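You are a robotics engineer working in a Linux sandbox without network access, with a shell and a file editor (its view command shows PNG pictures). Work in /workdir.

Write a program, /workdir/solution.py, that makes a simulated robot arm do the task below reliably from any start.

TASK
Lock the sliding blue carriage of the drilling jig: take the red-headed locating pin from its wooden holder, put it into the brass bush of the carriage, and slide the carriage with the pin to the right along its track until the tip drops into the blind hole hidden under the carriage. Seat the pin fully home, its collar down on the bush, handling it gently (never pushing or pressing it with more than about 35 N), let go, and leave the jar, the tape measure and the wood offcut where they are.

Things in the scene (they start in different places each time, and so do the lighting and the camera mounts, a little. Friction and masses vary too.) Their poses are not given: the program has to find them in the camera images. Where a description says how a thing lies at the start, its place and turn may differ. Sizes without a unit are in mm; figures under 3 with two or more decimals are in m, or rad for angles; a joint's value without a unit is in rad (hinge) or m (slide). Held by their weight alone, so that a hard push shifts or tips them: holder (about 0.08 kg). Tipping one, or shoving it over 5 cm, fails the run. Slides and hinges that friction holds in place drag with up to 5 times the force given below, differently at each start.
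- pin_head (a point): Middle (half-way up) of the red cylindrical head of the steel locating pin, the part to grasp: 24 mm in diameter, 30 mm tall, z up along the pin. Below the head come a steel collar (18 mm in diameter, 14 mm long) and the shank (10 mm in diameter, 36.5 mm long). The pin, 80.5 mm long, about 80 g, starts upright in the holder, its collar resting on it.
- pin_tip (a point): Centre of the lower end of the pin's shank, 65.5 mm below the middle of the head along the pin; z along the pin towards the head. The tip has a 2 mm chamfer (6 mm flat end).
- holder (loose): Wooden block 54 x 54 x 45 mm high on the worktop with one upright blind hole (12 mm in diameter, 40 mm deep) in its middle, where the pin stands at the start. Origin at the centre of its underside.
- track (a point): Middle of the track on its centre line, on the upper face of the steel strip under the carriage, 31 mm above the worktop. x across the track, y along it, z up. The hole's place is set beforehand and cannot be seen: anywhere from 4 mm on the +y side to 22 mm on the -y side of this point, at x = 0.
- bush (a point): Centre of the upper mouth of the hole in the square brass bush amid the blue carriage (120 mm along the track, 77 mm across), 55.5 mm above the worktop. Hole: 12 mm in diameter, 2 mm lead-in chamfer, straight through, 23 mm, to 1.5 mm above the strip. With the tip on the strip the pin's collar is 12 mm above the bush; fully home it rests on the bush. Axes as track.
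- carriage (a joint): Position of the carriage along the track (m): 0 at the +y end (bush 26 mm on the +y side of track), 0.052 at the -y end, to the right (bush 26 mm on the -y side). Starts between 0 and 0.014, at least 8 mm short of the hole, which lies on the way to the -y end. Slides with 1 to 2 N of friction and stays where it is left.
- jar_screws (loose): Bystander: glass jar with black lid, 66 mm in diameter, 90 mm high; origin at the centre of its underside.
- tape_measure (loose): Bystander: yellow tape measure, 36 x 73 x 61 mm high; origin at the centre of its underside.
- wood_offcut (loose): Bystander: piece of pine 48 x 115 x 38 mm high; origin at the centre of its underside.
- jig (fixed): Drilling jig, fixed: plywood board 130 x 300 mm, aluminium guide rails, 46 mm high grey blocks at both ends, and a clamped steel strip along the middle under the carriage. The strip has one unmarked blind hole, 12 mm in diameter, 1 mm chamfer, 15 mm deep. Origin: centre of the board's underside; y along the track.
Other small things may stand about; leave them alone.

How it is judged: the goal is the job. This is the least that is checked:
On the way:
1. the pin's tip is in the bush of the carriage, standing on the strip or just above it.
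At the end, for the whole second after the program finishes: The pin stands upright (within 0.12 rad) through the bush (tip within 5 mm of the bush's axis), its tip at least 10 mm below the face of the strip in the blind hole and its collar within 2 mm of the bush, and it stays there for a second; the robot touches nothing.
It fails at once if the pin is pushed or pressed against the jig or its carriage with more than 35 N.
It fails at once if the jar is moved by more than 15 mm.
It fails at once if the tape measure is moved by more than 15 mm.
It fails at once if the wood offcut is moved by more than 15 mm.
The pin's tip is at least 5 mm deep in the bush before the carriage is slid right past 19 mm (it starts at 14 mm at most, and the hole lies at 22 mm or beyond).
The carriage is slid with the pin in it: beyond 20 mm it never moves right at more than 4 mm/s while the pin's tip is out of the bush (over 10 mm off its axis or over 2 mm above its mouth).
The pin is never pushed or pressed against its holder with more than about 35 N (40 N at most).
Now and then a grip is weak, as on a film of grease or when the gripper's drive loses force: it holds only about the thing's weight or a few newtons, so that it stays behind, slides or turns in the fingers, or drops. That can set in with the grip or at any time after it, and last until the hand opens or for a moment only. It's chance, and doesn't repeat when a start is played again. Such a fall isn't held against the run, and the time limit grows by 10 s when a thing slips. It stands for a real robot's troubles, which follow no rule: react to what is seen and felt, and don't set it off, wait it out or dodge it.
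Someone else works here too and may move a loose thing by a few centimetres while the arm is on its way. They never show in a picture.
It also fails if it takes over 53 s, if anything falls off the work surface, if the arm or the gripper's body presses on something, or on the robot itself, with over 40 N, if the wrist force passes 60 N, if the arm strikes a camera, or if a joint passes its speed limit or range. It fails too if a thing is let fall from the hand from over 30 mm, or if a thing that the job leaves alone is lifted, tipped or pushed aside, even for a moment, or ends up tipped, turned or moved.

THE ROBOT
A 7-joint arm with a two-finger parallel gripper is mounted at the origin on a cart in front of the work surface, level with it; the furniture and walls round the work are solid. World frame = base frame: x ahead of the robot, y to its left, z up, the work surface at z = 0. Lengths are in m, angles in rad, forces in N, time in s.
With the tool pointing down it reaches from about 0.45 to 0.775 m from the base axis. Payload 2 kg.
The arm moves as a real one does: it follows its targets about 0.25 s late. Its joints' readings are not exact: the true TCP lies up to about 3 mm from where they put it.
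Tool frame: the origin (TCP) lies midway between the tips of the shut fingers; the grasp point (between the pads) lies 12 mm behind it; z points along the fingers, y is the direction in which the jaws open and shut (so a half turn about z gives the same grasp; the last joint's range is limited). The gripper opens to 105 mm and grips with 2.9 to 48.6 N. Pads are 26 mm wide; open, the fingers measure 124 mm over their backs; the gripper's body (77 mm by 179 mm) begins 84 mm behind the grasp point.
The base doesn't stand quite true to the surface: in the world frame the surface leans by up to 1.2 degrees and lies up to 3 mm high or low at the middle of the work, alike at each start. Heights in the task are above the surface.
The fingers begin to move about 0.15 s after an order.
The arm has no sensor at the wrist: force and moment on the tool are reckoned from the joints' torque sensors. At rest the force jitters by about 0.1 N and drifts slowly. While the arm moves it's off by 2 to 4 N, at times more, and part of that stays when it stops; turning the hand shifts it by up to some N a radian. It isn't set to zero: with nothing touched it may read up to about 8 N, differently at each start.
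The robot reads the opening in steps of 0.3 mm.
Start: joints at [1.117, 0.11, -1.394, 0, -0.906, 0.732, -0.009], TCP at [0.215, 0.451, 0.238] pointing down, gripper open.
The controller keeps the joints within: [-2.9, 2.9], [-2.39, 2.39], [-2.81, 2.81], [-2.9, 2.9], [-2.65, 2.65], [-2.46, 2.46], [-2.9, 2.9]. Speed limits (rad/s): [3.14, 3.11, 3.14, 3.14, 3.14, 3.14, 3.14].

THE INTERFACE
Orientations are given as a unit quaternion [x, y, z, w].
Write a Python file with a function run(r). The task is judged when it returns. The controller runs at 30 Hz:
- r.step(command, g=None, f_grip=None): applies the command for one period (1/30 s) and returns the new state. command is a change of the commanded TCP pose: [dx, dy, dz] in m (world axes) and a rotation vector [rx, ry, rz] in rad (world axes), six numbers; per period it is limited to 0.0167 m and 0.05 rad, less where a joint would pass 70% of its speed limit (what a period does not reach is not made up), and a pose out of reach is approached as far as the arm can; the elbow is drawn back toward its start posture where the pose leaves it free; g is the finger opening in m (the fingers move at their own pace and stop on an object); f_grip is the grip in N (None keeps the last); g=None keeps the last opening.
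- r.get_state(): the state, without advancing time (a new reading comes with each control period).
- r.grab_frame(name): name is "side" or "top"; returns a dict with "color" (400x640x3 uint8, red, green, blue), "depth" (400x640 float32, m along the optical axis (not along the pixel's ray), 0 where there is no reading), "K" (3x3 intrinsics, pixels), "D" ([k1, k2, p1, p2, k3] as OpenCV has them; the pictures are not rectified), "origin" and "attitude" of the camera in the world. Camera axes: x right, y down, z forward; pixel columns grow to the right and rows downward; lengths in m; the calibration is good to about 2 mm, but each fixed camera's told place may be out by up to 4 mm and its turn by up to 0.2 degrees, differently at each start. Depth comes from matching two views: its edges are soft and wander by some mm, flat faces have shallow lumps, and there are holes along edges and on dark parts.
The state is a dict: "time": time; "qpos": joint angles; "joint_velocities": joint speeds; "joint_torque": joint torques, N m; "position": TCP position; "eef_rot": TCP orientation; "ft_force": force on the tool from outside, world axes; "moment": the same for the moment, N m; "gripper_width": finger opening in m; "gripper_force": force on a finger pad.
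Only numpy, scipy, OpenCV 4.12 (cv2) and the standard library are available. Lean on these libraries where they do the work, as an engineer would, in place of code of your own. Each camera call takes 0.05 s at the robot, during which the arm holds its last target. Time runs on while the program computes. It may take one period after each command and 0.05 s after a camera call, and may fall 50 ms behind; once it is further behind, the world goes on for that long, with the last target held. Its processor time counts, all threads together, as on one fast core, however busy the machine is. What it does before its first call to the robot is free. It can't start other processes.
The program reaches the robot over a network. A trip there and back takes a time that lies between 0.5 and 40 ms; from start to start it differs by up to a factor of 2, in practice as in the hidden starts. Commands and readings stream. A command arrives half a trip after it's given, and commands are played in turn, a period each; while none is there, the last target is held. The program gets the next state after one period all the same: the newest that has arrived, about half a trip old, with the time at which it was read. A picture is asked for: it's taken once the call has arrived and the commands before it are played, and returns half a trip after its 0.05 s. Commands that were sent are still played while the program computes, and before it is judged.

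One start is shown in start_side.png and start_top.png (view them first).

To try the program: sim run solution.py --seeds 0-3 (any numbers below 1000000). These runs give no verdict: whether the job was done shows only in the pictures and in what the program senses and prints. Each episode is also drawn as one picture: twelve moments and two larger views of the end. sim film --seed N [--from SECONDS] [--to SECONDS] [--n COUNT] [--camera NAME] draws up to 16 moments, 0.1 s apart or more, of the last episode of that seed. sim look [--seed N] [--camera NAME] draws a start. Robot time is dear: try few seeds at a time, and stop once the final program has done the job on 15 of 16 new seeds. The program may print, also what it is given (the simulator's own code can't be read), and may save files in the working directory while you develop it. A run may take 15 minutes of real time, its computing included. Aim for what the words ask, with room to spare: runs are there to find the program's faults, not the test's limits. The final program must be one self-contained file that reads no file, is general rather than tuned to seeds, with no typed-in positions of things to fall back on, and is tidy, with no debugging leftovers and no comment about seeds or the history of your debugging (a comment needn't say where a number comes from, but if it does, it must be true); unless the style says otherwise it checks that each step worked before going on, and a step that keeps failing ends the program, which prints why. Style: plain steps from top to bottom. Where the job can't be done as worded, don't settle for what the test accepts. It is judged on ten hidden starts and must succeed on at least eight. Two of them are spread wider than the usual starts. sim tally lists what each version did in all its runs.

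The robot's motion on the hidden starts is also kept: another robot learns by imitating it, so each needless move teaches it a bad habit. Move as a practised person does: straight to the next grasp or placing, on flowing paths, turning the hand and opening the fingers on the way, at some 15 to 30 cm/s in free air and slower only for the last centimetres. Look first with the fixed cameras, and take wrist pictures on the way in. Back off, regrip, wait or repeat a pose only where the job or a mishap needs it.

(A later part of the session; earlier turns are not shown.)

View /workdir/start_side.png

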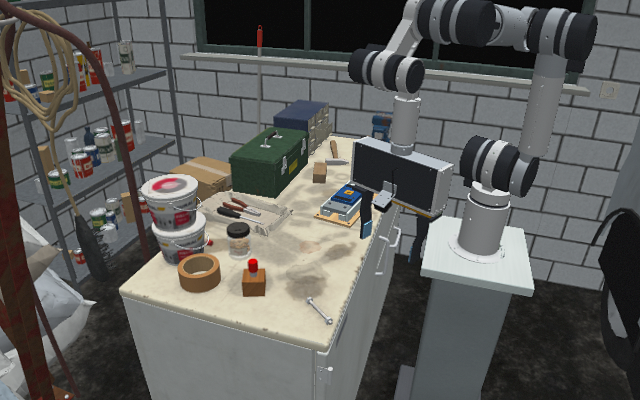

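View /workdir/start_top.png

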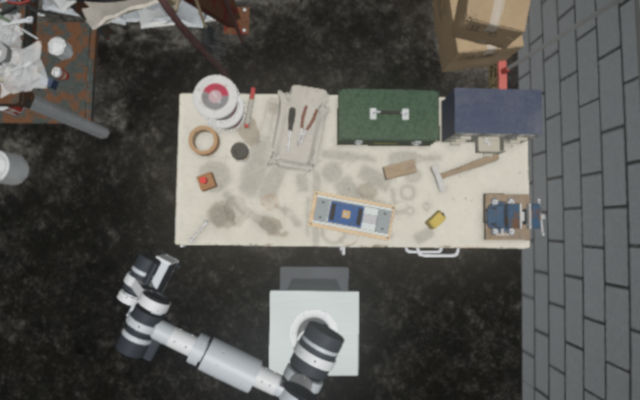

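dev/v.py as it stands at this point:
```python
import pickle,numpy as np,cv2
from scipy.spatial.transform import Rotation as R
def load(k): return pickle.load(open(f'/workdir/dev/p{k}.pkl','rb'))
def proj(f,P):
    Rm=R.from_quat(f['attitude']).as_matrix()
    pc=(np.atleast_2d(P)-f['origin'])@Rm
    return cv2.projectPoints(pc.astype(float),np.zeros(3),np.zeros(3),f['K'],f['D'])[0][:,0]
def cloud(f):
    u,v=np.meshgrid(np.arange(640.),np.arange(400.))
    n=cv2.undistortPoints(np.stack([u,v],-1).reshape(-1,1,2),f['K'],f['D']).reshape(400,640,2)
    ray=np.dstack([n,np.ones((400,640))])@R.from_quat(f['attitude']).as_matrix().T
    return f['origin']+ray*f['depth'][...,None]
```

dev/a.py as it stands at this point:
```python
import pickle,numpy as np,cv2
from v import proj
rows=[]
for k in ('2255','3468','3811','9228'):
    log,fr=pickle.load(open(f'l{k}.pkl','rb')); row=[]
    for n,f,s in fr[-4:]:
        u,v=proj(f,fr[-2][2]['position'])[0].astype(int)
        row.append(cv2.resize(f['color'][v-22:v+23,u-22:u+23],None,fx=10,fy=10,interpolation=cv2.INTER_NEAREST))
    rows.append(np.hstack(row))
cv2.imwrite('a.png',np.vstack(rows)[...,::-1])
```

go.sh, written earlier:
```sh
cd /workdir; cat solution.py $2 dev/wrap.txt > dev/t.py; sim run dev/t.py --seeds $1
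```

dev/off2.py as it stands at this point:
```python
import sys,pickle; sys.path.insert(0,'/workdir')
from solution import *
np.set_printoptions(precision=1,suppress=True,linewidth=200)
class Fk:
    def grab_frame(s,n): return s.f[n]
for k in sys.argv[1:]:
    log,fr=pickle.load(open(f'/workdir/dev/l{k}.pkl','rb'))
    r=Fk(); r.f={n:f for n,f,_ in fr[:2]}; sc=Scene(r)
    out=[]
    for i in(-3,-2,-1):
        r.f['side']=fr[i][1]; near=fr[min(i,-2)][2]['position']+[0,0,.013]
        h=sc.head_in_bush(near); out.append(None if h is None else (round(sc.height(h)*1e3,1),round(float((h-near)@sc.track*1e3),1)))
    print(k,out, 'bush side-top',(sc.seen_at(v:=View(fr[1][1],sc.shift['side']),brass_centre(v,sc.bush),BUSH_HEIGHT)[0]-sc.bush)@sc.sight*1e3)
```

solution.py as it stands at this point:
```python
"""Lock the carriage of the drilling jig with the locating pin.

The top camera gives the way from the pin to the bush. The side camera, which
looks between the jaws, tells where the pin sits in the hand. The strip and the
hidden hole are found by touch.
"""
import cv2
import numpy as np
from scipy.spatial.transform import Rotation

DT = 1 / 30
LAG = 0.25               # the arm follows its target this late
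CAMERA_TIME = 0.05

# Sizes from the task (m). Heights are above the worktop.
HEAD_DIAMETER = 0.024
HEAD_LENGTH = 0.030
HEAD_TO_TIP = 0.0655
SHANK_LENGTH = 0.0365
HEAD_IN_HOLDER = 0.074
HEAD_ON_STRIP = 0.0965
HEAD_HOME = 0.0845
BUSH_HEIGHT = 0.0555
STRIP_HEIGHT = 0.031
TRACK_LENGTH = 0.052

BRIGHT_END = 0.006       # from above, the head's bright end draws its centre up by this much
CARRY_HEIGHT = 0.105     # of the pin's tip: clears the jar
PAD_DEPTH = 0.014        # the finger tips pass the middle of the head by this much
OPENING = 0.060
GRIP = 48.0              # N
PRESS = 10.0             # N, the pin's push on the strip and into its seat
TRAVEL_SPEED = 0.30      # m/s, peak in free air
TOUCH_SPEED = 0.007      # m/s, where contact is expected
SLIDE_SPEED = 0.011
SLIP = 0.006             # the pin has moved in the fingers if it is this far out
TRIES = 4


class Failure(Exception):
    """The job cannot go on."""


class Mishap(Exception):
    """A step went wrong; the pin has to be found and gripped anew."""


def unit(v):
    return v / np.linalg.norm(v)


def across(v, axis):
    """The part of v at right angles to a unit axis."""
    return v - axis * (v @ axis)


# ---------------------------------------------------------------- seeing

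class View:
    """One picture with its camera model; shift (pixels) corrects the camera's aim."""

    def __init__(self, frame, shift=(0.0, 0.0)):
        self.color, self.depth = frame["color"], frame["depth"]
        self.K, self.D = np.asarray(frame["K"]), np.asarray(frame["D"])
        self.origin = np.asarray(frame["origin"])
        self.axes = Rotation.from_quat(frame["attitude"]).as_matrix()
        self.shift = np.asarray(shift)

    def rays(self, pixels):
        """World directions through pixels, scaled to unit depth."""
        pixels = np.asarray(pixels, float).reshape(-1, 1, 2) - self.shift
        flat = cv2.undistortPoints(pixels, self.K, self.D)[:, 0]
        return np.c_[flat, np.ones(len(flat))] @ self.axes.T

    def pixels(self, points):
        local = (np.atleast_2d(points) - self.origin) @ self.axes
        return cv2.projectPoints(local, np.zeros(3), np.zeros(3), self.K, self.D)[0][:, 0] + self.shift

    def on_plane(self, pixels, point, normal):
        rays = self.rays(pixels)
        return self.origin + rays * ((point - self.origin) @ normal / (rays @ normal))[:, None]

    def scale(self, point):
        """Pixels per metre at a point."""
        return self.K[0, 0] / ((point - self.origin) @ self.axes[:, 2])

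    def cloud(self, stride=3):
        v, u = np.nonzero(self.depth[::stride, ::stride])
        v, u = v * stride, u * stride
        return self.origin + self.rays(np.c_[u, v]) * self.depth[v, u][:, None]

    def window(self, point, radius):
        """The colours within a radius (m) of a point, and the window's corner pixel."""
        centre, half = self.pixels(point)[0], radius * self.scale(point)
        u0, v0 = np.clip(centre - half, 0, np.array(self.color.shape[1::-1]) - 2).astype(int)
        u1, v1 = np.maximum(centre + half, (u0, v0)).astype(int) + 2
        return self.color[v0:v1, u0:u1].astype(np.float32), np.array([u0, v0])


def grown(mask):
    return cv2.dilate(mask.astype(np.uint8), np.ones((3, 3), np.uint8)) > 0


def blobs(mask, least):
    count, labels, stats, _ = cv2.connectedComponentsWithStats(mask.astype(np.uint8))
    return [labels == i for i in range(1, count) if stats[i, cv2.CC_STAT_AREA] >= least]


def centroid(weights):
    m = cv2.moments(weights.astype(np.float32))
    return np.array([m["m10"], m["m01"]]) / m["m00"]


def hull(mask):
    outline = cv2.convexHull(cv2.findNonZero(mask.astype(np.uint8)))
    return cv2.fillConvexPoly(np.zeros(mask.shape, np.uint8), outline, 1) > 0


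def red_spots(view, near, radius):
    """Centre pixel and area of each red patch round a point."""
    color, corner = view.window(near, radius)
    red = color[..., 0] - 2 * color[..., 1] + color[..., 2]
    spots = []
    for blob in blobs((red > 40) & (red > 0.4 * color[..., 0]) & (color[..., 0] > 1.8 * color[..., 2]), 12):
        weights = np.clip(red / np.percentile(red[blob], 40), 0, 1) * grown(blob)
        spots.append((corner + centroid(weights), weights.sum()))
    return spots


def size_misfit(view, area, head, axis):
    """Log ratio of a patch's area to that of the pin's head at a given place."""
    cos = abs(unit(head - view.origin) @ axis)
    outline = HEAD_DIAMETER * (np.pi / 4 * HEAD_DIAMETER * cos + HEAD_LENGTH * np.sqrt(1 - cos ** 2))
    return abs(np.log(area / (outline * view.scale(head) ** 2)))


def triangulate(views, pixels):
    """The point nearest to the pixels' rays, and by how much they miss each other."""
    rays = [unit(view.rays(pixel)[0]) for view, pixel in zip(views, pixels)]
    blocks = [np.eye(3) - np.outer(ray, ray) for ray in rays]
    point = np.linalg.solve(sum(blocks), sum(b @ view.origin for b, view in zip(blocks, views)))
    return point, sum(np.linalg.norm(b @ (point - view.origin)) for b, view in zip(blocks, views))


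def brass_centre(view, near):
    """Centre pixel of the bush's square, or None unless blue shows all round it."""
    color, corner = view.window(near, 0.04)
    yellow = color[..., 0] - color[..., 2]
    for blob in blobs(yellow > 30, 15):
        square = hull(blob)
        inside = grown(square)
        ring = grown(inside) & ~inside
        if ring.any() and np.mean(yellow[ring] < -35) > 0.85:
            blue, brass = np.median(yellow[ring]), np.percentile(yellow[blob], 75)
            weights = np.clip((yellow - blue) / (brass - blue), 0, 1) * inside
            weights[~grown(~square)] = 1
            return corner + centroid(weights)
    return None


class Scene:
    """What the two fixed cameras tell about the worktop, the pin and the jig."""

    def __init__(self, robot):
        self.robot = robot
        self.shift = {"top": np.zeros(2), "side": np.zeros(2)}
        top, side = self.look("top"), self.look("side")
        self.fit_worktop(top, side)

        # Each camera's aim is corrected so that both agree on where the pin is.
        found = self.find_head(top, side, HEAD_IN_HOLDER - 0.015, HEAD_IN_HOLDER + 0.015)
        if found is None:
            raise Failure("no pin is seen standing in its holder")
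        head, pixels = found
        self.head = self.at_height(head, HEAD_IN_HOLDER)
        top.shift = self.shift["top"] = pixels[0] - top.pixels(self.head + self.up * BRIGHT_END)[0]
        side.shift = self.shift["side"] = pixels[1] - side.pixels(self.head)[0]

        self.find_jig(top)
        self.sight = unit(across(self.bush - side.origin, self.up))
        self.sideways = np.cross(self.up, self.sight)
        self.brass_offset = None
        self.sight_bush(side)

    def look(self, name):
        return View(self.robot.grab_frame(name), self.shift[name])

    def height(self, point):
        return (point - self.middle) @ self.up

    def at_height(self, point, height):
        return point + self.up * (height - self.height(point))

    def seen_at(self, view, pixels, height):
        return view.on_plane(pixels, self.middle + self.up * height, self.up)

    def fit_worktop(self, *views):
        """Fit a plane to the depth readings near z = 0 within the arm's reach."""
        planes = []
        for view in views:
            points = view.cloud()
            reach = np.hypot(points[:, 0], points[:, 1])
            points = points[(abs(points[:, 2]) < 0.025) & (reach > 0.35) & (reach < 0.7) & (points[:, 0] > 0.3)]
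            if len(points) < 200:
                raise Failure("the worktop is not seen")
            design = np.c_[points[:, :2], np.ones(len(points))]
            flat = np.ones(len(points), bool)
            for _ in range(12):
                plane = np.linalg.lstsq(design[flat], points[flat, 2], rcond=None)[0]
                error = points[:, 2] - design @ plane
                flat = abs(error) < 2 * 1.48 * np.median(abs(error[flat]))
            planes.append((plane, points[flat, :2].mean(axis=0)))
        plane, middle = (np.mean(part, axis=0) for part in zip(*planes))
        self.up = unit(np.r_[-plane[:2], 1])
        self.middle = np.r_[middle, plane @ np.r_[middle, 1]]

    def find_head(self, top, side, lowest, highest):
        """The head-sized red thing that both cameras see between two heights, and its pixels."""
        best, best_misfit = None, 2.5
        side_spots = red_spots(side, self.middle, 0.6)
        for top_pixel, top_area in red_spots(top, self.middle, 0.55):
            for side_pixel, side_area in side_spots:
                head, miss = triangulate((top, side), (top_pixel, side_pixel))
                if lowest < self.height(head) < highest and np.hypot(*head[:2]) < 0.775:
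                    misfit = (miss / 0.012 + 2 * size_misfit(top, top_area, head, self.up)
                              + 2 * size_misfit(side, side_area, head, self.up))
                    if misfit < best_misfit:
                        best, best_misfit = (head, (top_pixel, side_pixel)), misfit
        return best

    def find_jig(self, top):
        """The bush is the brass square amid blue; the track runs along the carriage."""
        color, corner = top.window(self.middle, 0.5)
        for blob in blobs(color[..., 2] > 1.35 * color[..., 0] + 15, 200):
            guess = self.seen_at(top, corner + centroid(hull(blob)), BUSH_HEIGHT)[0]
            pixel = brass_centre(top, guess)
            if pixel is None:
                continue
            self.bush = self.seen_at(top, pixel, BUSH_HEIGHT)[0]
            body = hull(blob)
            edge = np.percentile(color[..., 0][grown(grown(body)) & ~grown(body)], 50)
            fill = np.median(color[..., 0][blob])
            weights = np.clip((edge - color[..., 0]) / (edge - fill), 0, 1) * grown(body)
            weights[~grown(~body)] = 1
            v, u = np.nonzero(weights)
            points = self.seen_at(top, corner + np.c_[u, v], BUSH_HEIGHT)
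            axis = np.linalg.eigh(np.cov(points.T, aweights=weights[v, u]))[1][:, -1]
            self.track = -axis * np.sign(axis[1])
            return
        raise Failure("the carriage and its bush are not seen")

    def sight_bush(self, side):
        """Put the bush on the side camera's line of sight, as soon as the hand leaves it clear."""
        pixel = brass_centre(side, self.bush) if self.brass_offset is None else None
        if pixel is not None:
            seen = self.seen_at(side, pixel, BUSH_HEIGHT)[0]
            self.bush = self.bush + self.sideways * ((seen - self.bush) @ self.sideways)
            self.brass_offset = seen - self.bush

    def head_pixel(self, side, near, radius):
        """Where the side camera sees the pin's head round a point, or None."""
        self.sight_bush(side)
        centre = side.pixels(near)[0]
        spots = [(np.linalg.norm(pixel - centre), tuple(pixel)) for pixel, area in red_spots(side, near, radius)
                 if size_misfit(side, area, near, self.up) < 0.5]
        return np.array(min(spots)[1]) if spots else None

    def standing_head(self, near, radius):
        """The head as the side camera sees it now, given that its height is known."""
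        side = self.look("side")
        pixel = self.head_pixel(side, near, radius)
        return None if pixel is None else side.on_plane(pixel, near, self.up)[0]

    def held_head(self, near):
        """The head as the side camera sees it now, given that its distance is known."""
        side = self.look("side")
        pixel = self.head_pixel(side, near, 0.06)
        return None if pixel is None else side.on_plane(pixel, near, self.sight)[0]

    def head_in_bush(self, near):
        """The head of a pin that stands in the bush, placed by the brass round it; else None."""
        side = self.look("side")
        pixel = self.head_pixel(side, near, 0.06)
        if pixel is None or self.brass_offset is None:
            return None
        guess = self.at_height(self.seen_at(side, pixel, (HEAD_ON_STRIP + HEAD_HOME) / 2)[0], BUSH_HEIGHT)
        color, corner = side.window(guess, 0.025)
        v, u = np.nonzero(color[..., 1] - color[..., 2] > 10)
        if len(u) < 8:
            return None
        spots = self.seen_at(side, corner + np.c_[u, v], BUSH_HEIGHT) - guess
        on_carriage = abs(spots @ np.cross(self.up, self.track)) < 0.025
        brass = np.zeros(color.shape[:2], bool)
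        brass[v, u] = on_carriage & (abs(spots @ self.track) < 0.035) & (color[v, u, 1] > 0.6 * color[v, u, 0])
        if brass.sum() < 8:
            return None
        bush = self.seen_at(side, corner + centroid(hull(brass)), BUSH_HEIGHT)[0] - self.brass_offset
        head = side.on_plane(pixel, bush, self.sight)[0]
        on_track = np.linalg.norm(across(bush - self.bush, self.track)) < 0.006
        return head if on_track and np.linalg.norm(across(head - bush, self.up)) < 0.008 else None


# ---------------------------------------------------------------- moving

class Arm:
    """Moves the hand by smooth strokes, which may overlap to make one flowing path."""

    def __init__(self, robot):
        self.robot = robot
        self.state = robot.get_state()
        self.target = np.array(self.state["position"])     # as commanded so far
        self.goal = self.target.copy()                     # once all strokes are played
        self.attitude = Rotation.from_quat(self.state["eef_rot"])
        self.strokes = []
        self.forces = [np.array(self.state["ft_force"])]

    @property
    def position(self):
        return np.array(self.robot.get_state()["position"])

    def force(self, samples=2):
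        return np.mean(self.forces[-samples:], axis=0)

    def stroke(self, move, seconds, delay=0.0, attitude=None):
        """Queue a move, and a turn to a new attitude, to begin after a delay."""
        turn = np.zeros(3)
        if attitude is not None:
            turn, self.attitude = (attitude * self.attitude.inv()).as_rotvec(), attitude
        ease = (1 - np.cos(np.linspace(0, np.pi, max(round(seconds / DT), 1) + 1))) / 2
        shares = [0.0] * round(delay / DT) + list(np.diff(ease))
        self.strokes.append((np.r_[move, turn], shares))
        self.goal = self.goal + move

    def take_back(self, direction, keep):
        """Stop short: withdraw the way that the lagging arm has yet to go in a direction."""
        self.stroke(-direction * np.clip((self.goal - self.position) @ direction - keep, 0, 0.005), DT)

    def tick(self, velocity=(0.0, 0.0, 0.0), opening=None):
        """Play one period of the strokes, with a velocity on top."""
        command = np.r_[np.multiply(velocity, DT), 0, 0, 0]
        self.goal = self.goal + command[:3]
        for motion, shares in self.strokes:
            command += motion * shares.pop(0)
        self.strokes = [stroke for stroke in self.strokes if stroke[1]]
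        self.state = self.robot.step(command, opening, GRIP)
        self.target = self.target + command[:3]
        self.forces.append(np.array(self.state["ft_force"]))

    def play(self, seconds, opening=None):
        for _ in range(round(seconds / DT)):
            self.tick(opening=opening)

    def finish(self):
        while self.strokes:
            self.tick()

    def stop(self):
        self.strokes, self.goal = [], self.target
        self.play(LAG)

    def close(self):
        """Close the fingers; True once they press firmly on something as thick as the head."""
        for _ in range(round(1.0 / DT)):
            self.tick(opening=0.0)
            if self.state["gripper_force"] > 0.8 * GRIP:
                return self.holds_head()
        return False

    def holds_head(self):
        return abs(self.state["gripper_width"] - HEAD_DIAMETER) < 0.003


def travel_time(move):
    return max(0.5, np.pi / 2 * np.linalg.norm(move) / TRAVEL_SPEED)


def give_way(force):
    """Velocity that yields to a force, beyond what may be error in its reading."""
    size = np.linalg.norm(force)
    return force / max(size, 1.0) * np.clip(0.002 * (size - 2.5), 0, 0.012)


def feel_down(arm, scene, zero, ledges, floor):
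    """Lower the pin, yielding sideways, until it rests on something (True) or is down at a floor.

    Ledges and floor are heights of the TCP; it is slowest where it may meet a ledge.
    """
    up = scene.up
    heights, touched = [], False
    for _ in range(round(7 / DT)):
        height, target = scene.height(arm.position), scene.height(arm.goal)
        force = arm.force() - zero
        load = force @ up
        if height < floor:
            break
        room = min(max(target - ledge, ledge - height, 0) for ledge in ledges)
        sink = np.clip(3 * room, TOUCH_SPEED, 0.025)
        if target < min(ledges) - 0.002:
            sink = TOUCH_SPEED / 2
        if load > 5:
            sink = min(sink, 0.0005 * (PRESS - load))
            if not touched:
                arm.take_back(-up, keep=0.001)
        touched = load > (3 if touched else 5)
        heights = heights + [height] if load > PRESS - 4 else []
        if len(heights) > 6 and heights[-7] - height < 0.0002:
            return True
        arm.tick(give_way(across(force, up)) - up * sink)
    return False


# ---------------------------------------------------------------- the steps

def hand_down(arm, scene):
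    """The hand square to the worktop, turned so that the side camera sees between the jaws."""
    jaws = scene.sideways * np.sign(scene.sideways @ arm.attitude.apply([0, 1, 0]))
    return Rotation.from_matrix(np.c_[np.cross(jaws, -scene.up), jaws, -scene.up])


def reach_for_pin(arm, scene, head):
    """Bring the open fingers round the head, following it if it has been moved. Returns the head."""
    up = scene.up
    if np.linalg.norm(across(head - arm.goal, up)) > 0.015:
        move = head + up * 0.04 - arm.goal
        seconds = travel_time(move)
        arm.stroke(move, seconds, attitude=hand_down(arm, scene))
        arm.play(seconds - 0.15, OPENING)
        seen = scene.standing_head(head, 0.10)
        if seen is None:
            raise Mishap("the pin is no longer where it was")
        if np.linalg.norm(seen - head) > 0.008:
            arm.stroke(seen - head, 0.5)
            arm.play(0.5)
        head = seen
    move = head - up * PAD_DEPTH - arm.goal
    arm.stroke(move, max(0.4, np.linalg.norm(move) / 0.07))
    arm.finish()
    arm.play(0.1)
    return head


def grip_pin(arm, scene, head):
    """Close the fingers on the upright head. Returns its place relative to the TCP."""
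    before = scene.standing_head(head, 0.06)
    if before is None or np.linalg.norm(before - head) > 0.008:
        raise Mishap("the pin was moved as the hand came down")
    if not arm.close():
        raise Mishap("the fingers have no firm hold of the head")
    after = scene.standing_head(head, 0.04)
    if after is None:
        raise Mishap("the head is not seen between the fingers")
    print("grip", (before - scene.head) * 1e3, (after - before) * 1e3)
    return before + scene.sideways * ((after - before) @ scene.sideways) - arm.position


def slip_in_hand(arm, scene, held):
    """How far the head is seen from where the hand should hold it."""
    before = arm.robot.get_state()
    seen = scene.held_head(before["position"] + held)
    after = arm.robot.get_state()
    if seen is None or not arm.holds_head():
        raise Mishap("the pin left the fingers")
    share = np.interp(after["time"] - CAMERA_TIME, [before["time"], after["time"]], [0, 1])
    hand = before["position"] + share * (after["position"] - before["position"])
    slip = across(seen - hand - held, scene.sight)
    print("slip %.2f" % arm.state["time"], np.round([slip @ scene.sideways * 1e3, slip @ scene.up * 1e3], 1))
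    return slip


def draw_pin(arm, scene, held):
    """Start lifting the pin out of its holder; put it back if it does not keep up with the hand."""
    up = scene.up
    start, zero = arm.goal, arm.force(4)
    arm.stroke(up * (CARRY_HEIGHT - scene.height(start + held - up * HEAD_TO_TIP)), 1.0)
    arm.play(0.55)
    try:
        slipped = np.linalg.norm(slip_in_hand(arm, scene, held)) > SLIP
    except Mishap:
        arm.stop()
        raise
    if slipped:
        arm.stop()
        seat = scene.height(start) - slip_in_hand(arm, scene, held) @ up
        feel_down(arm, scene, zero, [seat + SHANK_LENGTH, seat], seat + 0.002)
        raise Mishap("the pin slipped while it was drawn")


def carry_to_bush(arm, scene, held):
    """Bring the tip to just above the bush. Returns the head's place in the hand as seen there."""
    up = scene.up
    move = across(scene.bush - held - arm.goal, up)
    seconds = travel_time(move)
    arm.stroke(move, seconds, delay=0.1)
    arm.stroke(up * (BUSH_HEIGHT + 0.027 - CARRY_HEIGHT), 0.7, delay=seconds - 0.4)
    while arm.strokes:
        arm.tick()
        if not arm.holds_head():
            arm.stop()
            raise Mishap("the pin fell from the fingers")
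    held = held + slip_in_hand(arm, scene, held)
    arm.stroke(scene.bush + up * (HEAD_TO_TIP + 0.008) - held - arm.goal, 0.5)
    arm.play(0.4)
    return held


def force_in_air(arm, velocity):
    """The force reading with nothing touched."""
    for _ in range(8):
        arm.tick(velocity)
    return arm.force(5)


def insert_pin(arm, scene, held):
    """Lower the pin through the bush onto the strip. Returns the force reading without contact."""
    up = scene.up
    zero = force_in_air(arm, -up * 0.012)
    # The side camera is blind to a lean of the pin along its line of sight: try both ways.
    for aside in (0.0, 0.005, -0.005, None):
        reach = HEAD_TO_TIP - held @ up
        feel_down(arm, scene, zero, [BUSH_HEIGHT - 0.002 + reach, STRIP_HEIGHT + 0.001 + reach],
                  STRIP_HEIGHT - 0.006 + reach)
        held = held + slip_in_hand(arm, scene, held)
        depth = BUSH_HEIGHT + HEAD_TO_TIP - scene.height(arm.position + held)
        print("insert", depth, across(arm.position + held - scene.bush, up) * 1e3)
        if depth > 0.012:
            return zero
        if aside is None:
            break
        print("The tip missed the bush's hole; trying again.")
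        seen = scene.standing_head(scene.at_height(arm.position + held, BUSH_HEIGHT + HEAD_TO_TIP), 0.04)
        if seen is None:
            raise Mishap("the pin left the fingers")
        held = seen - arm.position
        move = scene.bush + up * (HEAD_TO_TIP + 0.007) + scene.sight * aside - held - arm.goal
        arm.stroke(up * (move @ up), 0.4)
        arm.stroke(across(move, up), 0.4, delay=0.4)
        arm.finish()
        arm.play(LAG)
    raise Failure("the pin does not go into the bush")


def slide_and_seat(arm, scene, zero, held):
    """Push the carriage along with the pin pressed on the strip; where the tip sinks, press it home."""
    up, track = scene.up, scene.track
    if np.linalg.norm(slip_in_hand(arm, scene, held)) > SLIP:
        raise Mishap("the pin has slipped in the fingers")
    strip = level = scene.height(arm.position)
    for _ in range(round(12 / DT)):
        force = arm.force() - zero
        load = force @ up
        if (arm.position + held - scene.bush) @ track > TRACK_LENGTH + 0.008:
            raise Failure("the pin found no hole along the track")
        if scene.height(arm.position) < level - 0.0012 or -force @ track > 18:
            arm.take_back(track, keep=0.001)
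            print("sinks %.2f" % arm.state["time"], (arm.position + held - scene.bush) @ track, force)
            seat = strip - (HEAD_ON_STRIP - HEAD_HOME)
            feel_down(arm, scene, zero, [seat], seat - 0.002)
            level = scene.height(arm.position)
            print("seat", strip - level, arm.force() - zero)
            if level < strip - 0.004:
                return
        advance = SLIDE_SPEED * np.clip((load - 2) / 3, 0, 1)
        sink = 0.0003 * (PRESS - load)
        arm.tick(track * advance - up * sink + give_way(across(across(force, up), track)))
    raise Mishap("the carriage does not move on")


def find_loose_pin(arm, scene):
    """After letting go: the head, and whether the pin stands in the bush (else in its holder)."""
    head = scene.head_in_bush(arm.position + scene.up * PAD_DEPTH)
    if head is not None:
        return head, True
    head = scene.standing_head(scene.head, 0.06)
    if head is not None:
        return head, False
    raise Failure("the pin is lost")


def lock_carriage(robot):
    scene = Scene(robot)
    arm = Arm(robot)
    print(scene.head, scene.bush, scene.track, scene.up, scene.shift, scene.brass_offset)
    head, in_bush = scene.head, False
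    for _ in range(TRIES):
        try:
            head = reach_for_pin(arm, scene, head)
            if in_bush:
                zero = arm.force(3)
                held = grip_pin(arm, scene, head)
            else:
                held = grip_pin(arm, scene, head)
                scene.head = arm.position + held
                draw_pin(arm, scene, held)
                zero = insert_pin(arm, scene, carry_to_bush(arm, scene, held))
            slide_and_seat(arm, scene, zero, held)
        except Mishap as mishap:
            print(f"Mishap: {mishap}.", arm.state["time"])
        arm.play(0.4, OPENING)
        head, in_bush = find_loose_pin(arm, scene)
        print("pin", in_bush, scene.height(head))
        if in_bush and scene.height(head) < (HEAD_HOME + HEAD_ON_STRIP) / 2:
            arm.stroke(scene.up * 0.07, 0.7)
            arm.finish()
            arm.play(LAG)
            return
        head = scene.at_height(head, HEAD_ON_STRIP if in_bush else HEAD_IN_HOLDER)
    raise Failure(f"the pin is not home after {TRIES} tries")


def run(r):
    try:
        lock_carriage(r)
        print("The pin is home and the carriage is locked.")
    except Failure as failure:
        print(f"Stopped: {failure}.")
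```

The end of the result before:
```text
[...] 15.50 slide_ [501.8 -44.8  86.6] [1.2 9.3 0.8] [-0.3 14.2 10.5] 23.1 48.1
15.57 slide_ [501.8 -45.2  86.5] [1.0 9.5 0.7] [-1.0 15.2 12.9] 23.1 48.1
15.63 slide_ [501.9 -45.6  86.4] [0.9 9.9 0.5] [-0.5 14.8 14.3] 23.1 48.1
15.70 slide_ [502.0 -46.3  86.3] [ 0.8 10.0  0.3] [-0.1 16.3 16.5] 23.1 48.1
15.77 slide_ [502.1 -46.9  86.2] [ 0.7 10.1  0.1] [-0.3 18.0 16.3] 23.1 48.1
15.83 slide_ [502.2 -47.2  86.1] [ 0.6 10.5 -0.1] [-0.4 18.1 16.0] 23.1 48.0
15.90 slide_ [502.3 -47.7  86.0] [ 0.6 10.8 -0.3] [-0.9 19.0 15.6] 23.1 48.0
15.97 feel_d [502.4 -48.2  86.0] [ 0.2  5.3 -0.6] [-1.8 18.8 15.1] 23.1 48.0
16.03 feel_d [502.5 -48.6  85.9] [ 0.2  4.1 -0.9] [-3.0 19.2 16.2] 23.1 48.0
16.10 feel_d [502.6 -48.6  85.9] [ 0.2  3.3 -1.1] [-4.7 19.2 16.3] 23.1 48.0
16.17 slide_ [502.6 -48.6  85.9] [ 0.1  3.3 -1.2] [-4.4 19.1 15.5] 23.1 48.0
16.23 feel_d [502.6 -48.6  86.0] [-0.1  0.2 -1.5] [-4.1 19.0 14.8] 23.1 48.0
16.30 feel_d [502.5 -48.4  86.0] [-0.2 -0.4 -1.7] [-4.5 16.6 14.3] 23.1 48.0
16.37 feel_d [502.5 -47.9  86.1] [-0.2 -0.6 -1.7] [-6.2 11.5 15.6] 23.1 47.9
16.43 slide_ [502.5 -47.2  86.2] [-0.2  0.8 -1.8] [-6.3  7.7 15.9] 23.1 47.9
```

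```bash
cd /workdir; python3 - <<'E'
s=open('solution.py').read()
a=s.index("def slide_and_seat"); b=s.index("def find_loose_pin")
s=s[:a]+'''def slide_to_dip(arm, scene, zero, way, end):
    """Push the carriage with the pin pressed on the strip, until the tip dips (True) or is stopped."""
    up = scene.up
    heights = [scene.height(arm.position)]
    arm.stroke(way * 0.002, 0.2)
    for _ in range(round(8 / DT)):
        height, force = scene.height(arm.position), arm.force() - zero
        load = force @ up
        heights.append(height)
        dip = max(heights[-20:]) - height
        if dip > 0.001 or (dip > 0.0003 and load < PRESS - 3):
            arm.stroke(-way * 0.0025, DT)      # or the arm springs on past the hole
            return True
        if -force @ way > BLOCKED or (arm.position - end) @ way > 0:
            arm.take_back(way, keep=0.002)
            return False
        advance = SLIDE_SPEED * np.clip((load - 2) / 3, 0, 1)
        sink = 0.0003 * (PRESS - load)
        arm.tick(way * advance - up * sink + give_way(across(across(force, up), way)))
    raise Mishap("the carriage does not move on")


def slide_and_seat(arm, scene, zero, held):
    """Slide the carriage to the right; wherever the tip dips, try to press the pin home."""
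    strip = scene.height(arm.position)
    seat = strip - (HEAD_ON_STRIP - HEAD_HOME)
    way, end = scene.track, scene.bush - held + scene.track * (TRACK_LENGTH + 0.004)
    for _ in range(8):
        dipped = slide_to_dip(arm, scene, zero, way, end)
        print("sinks %.2f" % arm.state["time"], dipped, (arm.position + held - scene.bush) @ scene.track, arm.force() - zero)
        feel_down(arm, scene, zero, [scene.height(arm.position) - 0.001, seat], seat - 0.002)
        print("seat", strip - scene.height(arm.position), arm.force() - zero)
        if scene.height(arm.position) < strip - 0.005:
            return
        check_hold(arm, scene, held)
        if not dipped and (arm.position + held - scene.bush) @ way > TRACK_LENGTH - 0.016:
            print("The carriage is at the end of its track; searching back.")
            way, end = -scene.track, scene.bush - held
    raise Mishap("the pin has not found the hole")


'''+s[b:]
s=s.replace('''def draw_pin(''','''def check_hold(arm, scene, held):
    if np.linalg.norm(slip_in_hand(arm, scene, held)) > SLIP:
        raise Mishap("the pin has slipped in the fingers")


def draw_pin(''')
s=s.replace('''carry_to_bush(arm, scene, held))
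''','''carry_to_bush(arm, scene, held))
                check_hold(arm, scene, held)
''')
s=s.replace('''    held = held + slip_in_hand(arm, scene, held)
    arm.stroke(scene.bush + up * (HEAD_TO_TIP + 0.008)''','''    slip = slip_in_hand(arm, scene, held)
    held = held + slip - up * max(slip @ up, 0)        # a hanging pin can only slip down
    arm.stroke(scene.bush + up * (HEAD_TO_TIP + 0.008)''')
s=s.replace("sink = np.clip(3 * room, TOUCH_SPEED, 0.025)","sink = np.clip(4 * room, TOUCH_SPEED, 0.022)").replace("min(ledges) - 0.002:","min(ledges) - 0.004:")
s=s.replace("SLIDE_SPEED = 0.011","SLIDE_SPEED = 0.010").replace("TRAVEL_SPEED =","BLOCKED = 20.0           # N along the track: the carriage goes no further\nTRAVEL_SPEED =")
open('solution.py','w').write(s)
E
cat > dev/z.py <<'E'
import pickle,numpy as np,cv2,sys
from v import proj
rows=[]
for k in sys.argv[1:]:
    log,fr=pickle.load(open(f'/workdir/dev/l{k}.pkl','rb')); row=[]
    for n,f,s in fr[-3:]:
        u,v=proj(f,fr[-2][2]['position'])[0].astype(int)
        row.append(cv2.resize(f['color'][v-22:v+23,u-22:u+23],None,fx=8,fy=8,interpolation=cv2.INTER_NEAREST))
    rows.append(np.hstack(row))
cv2.imwrite('/workdir/dev/a.png',np.vstack(rows)[...,::-1])
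E
python3 dev/z.py 8954; python3 - <<'E'
import sys,pickle; sys.path.insert(0,'/workdir')
from solution import *
np.set_printoptions(precision=4,suppress=True,linewidth=200)
class Fk:
    def grab_frame(s,n): return s.f[n]
log,fr=pickle.load(open(f'/workdir/dev/l8954.pkl','rb'))
r=Fk(); r.f={n:f for n,f,_ in fr[:2]}; sc=Scene(r)
r.f['side']=fr[-1][1]; near=fr[-1][2]['position']+[0,0,.013]; side=sc.look('side')
print(sc.head_pixel(side,near,.06), red_spots(side,near,.06),sc.head_in_bush(near))
c,_=side.window(near-[0,0,.03],.025); print((c[...,1]-c[...,2]).astype(int))
E
```

View /workdir/dev/a.png

```text
[332.8091 188.2182] [(array([332.8091, 188.2182]), np.float32(74.902176))] None
[[ 17  16  18  18   6   4   5   5   7   4   6   3  -6  -5  -5  -5  -5]
 [ 18  18  17   2 -45   7   6   6   6   6   6   4  -6  -7  -5  -6  -5]
 [ 19  19   2 -67 -57  10   7   5   7   4   6   4   2 -38   1 -21  -4]
 [ 18 -16 -87 -77 -55  10   7   6   5   6   5   7   5   6   6   5 -13]
 [-32 -82 -34 -17 -15   3   8   5   5   6   6   2  -7   0  -1   5   7]
 [-80 -76 -55 -39 -58 -33   7   5   6   6   4 -39 -81 -57 -57 -15   1]
 [-76 -75 -76 -80 -79 -34   2   2   3   2 -18 -81 -78 -74 -74 -62 -51]
 [-74 -74 -78 -78 -22  30   0   0   1  -1 -20 -71 -73 -73 -59 -49 -74]
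 [-76 -77 -78 -23 136  27  -2  -2  -3  -1  33 136  54 -31 -62 -73 -72]
 [-74 -77 -24 137 130  84  29   7   4   8  60 106  29 -48 -76 -73 -72]
 [-74 -77  -9  14  53  59 108 127 130 128 105  26 -55 -78 -74 -72 -72]
 [-77 -75 -76 -79 -82 -49  10   8  53  62  20 -54 -77 -75 -72 -72 -73]
 [-75 -74 -74 -73 -74 -76 -77 -81 -79 -33 -86 -79 -75 -74 -72 -71 -74]
 [-77 -75 -75 -74 -74 -74 -74 -73 -57 -82 -75 -74 -73 -74 -74 -73 -76]
 [  8 -10 -12 -53 -53 -76 -73 -56 -82 -77 -76 -33   2 -36 -77 -77 -77]
 [  3   7   9   8   9  -9 -10 -60 -54 -78 -76 -54 -54 -55 -76 -78 -14]
 [-21   1  -2   6   7   7   9   8  10  11 -13 -79 -76 -78 -78 -13 -23]
 [-69 -45 -57 -13 -21  -5  -2   8   6   4 -37 -77 -78 -80 -14 -24 -24]]
```

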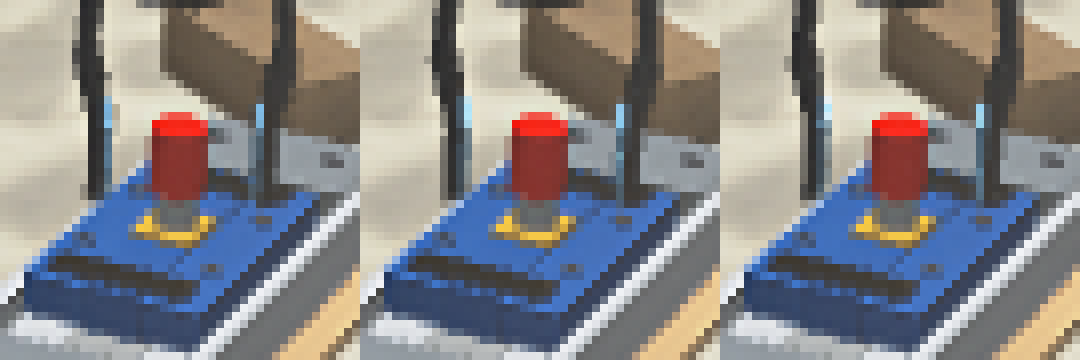

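```bash
cd /workdir; sed -i 's/color\[..., 1\] - color\[..., 2\] > 10)/color[..., 1] - color[..., 2] > 28)/; s/(red > 0.4 \* color\[..., 0\]) \& (color\[..., 0\] > 1.8 \* color\[..., 2\])/(red > 0.3 * color[..., 0]) \& (color[..., 0] > 1.5 * color[..., 2])/' solution.py; python3 dev/off2.py 2255 3468 3811 9228 8954 7494; echo "CUT=28" > dev/cut.txt; sh dev/go.sh 4-7 dev/cut.txt
```

```text
2255 [(np.float64(98.2), -4.0), (np.float64(85.8), -3.5), (np.float64(85.8), -3.4)] bush side-top -1.0486611354478466
3468 [(np.float64(94.9), 0.9), (np.float64(83.3), -1.4), (np.float64(83.3), -1.4)] bush side-top -5.2192997978969045
3811 [(np.float64(97.0), -2.8), (np.float64(86.2), -4.4), (np.float64(86.1), -4.4)] bush side-top -2.157300332632239
9228 [(np.float64(96.4), 0.1), (np.float64(86.0), -3.6), (np.float64(85.9), -3.6)] bush side-top -2.7201558303080215
8954 [(np.float64(84.4), -2.0), (np.float64(84.3), -1.9), (np.float64(84.4), -2.0)] bush side-top -4.274764308963292
7494 [(np.float64(95.4), 0.7), (np.float64(83.9), 0.5), (np.float64(83.6), 0.8)] bush side-top -5.141872520318625
seed 4: ran (19.57 s)
  peaks (forces smoothed over 0.04 s; joint_speed as a share of its limit): {'wrist_N': 20.58, 'joint_speed': 0.34}
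  printed:
    KEY 7624
    [0.533 0.42  0.083] [0.54  0.014 0.055] [-0.207 -0.978 -0.023] [-0.006 -0.022  1.   ] {'top': array([-0.029,  0.021]), 'side': array([-0.181, -2.263])} [-0.003  0.008  0.   ]
    grip [ 0.029 -0.014 -0.   ] [2.158 0.072 0.015]
    slip 3.79 [ 0.1 -0.1]
    slip 6.29 [-0.7 -3.5]
    slip 10.82 [0.1 0. ]
    insert 0.027904213681886503 [0.441 0.626 0.016]
    slip 10.82 [-0.7 -3.5]
    sinks 14.32 True 0.026190430789547307 [0.678 6.548 6.837]
    seat 0.01203704340157015 [-1.668 -0.904 11.026]
    pin True 0.08191834542558682
    The pin is home and the carriage is locked.
seed 5: ran (17.01 s)
  peaks (forces smoothed over 0.04 s; joint_speed as a share of its limit): {'wrist_N': 12.67, 'joint_speed': 0.36}
  printed:
    KEY 9823
    [0.496 0.193 0.077] [ 0.516 -0.022  0.054] [-0.108 -0.994 -0.022] [-0.012 -0.02   1.   ] {'top': array([ 0.017, -0.129]), 'side': array([ 0.183, -1.243])} [-0.002  0.006  0.   ]
    grip [-0.01  -0.006 -0.   ] [1.884 0.079 0.024]
    slip 4.14 [0.3 0.1]
    slip 5.65 [-0.6  0.1]
    slip 9.60 [ 0.  -1.2]
    insert 0.02620578084313624 [0.287 0.23  0.008]
    slip 9.60 [-0.6 -1.3]
    sinks 11.92 True 0.013694256720091377 [-0.959  4.595  4.743]
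    seat 0.011969903225917414 [-2.42  -5.565 13.196]
    pin True 0.08304645091075301
    The pin is home and the carriage is locked.
seed 6: ran (17.41 s)
  peaks (forces smoothed over 0.04 s; joint_speed as a share of its limit): {'wrist_N': 11.27, 'joint_speed': 0.37}
  printed:
    KEY 2915
    [0.495 0.307 0.086] [ 0.501 -0.008  0.062] [-0.057 -0.998 -0.021] [-0.007 -0.02   1.   ] {'top': array([0.484, 0.241]), 'side': array([-0.083,  0.697])} [-0.001  0.003  0.   ]
    grip [-0.029  0.062  0.001] [1.729 0.48  0.022]
    slip 3.77 [ 0.  -0.4]
    slip 5.80 [-2.3  0.2]
    slip 9.77 [0.5 0.2]
    insert 0.0247773836270421 [0.854 0.72  0.021]
    slip 9.77 [-1.9  0.1]
    sinks 12.73 True 0.021472360199097665 [1.438 4.974 5.748]
    seat 0.011965544043432585 [-3.245 -3.077  9.827]
    pin True 0.08538754759751634
    The pin is home and the carriage is locked.
seed 7: ran (19.07 s)
  peaks (forces smoothed over 0.04 s; joint_speed as a share of its limit): {'wrist_N': 17.23, 'joint_speed': 0.38}
  printed:
    KEY 8954
    [0.469 0.281 0.082] [ 0.489 -0.049  0.057] [-0.138 -0.99  -0.02 ] [-0.004 -0.02   1.   ] {'top': array([0.411, 0.248]), 'side': array([-0.241,  0.361])} [-0.001  0.004  0.   ]
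    grip [ 0.018 -0.045 -0.001] [1.023 0.679 0.018]
    slip 3.73 [ 0.  -0.1]
    slip 5.83 [-1.3  0.4]
    slip 9.86 [0.2 0. ]
    insert 0.025101268982403085 [0.493 0.176 0.005]
    slip 9.86 [-1.1  0. ]
    sinks 14.36 True 0.03383458993375839 [0.774 4.143 3.345]
    seat 0.01197036414609734 [-0.351  2.9   10.678]
    pin True 0.08415793911467977
    The pin is home and the carriage is locked.
seed 4 drawn, picture: /workdir/pics/film_24_4.png
seed 5 drawn, picture: /workdir/pics/film_24_5.png
seed 6 drawn, picture: /workdir/pics/film_24_6.png
seed 7 drawn, picture: /workdir/pics/film_24_7.png
4 run
```

```bash
cd /workdir; python3 - <<'E'
s=open('dev/wrap.txt').read()
s=s.replace("        st=s.r.step(c,g,f_grip);","        if 'inject' in globals(): g,f_grip=inject(s,g,f_grip)\n        st=s.r.step(c,g,f_grip)\n        if getattr(s,'spoof',0) and st['gripper_force']>1: st=dict(st,gripper_force=48.)\n        pass;")
s=s.replace("        rec.grab_frame('side')\n","        if 'post' in globals(): post(rec)\n        rec.grab_frame('side')\n")
open('dev/wrap.txt','w').write(s)
E
cat > dev/drop.txt <<'E'
CUT=50
def inject(s,g,f):
    n=sum(1 for l in s.log if l[0]=='carry_to_bush')
    if not hasattr(s,'k'): s.k=12+int(abs(s.get_state()['ft_force'][0])*1e4)%28
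    if n>=s.k and not hasattr(s,'done'): s.done=1; print('DROP',n); return .03,f
    return g,f
def post(rec):
    for i in range(45): rec.r.step([0,-.006,.001,0,0,0])
    for i in range(45): rec.r.step([0]*6)
    rec.grab_frame('top')
E
sh dev/go.sh 0-3 dev/drop.txt | grep -v slip; cat > dev/a.py <<'E'
import pickle,numpy as np,cv2
rows=[]
for k in ('2255','3468','3811','9228'):
    log,fr=pickle.load(open(f'/workdir/dev/l{k}.pkl','rb'))
    rows.append(np.hstack([cv2.resize(fr[-2][1]['color'][120:260,170:430],None,fx=3,fy=3),cv2.resize(fr[-1][1]['color'][170:310,170:430],None,fx=3,fy=3)]))
cv2.imwrite('/workdir/dev/a.png',np.vstack(rows)[...,::-1])
E
python3 dev/a.py
```

View /workdir/dev/a.png

```text
seed 0: ran (10.63 s)
  peaks (forces smoothed over 0.04 s; joint_speed as a share of its limit): {'wrist_N': 2.11, 'joint_speed': 0.33}
  printed:
    KEY 2255
    [0.569 0.318 0.084] [ 0.525 -0.024  0.058] [-0.242 -0.97  -0.021] [-0.002 -0.021  1.   ] {'top': array([ 0.392, -0.334]), 'side': array([1.3  , 2.312])} [-0.     0.001  0.   ]
    grip [-0.01  -0.022 -0.   ] [4.764 1.595 0.044]
    DROP 30
    Mishap: the pin fell from the fingers. 5.6583
    Stopped: the pin is lost.
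seed 1: ran (10.62 s)
  peaks (forces smoothed over 0.04 s; joint_speed as a share of its limit): {'wrist_N': 1.77, 'joint_speed': 0.36}
  printed:
    KEY 3468
    [0.473 0.227 0.081] [ 0.431 -0.031  0.057] [ 0.223 -0.975 -0.019] [ 0.   -0.02  1.  ] {'top': array([-0.005, -0.04 ]), 'side': array([-0.005, -1.83 ])} [-0.001  0.005  0.   ]
    grip [ 0.022 -0.021 -0.   ] [ 0.417 -0.185 -0.004]
    DROP 36
    Mishap: the pin fell from the fingers. 5.6583
    Stopped: the pin is lost.
seed 2: ran (9.94 s)
  peaks (forces smoothed over 0.04 s; joint_speed as a share of its limit): {'wrist_N': 1.8, 'joint_speed': 0.34}
  printed:
    KEY 3811
    [0.54  0.314 0.083] [0.505 0.031 0.057] [-0.203 -0.979 -0.027] [-0.016 -0.025  1.   ] {'top': array([0.504, 0.188]), 'side': array([0.098, 1.094])} [-0.001  0.002  0.   ]
    grip [ 0.058 -0.097 -0.001] [7.412 2.326 0.173]
    DROP 13
    Mishap: the pin fell from the fingers. 4.9667
    Stopped: the pin is lost.
seed 3: ran (10.24 s)
  peaks (forces smoothed over 0.04 s; joint_speed as a share of its limit): {'wrist_N': 1.77, 'joint_speed': 0.35}
  printed:
    KEY 9228
    [0.508 0.365 0.088] [ 0.458 -0.042  0.063] [ 0.048 -0.999 -0.015] [-0.007 -0.015  1.   ] {'top': array([0.583, 0.293]), 'side': array([-0.228,  0.572])} [-0.001  0.003  0.   ]
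    grip [0.003 0.002 0.   ] [1.611 0.882 0.025]
    DROP 31
    Mishap: the pin fell from the fingers. 5.275
    Stopped: the pin is lost.
seed 0 drawn, picture: /workdir/pics/film_28_0.png
seed 1 drawn, picture: /workdir/pics/film_28_1.png
seed 2 drawn, picture: /workdir/pics/film_28_2.png
seed 3 drawn, picture: /workdir/pics/film_28_3.png
4 run
```

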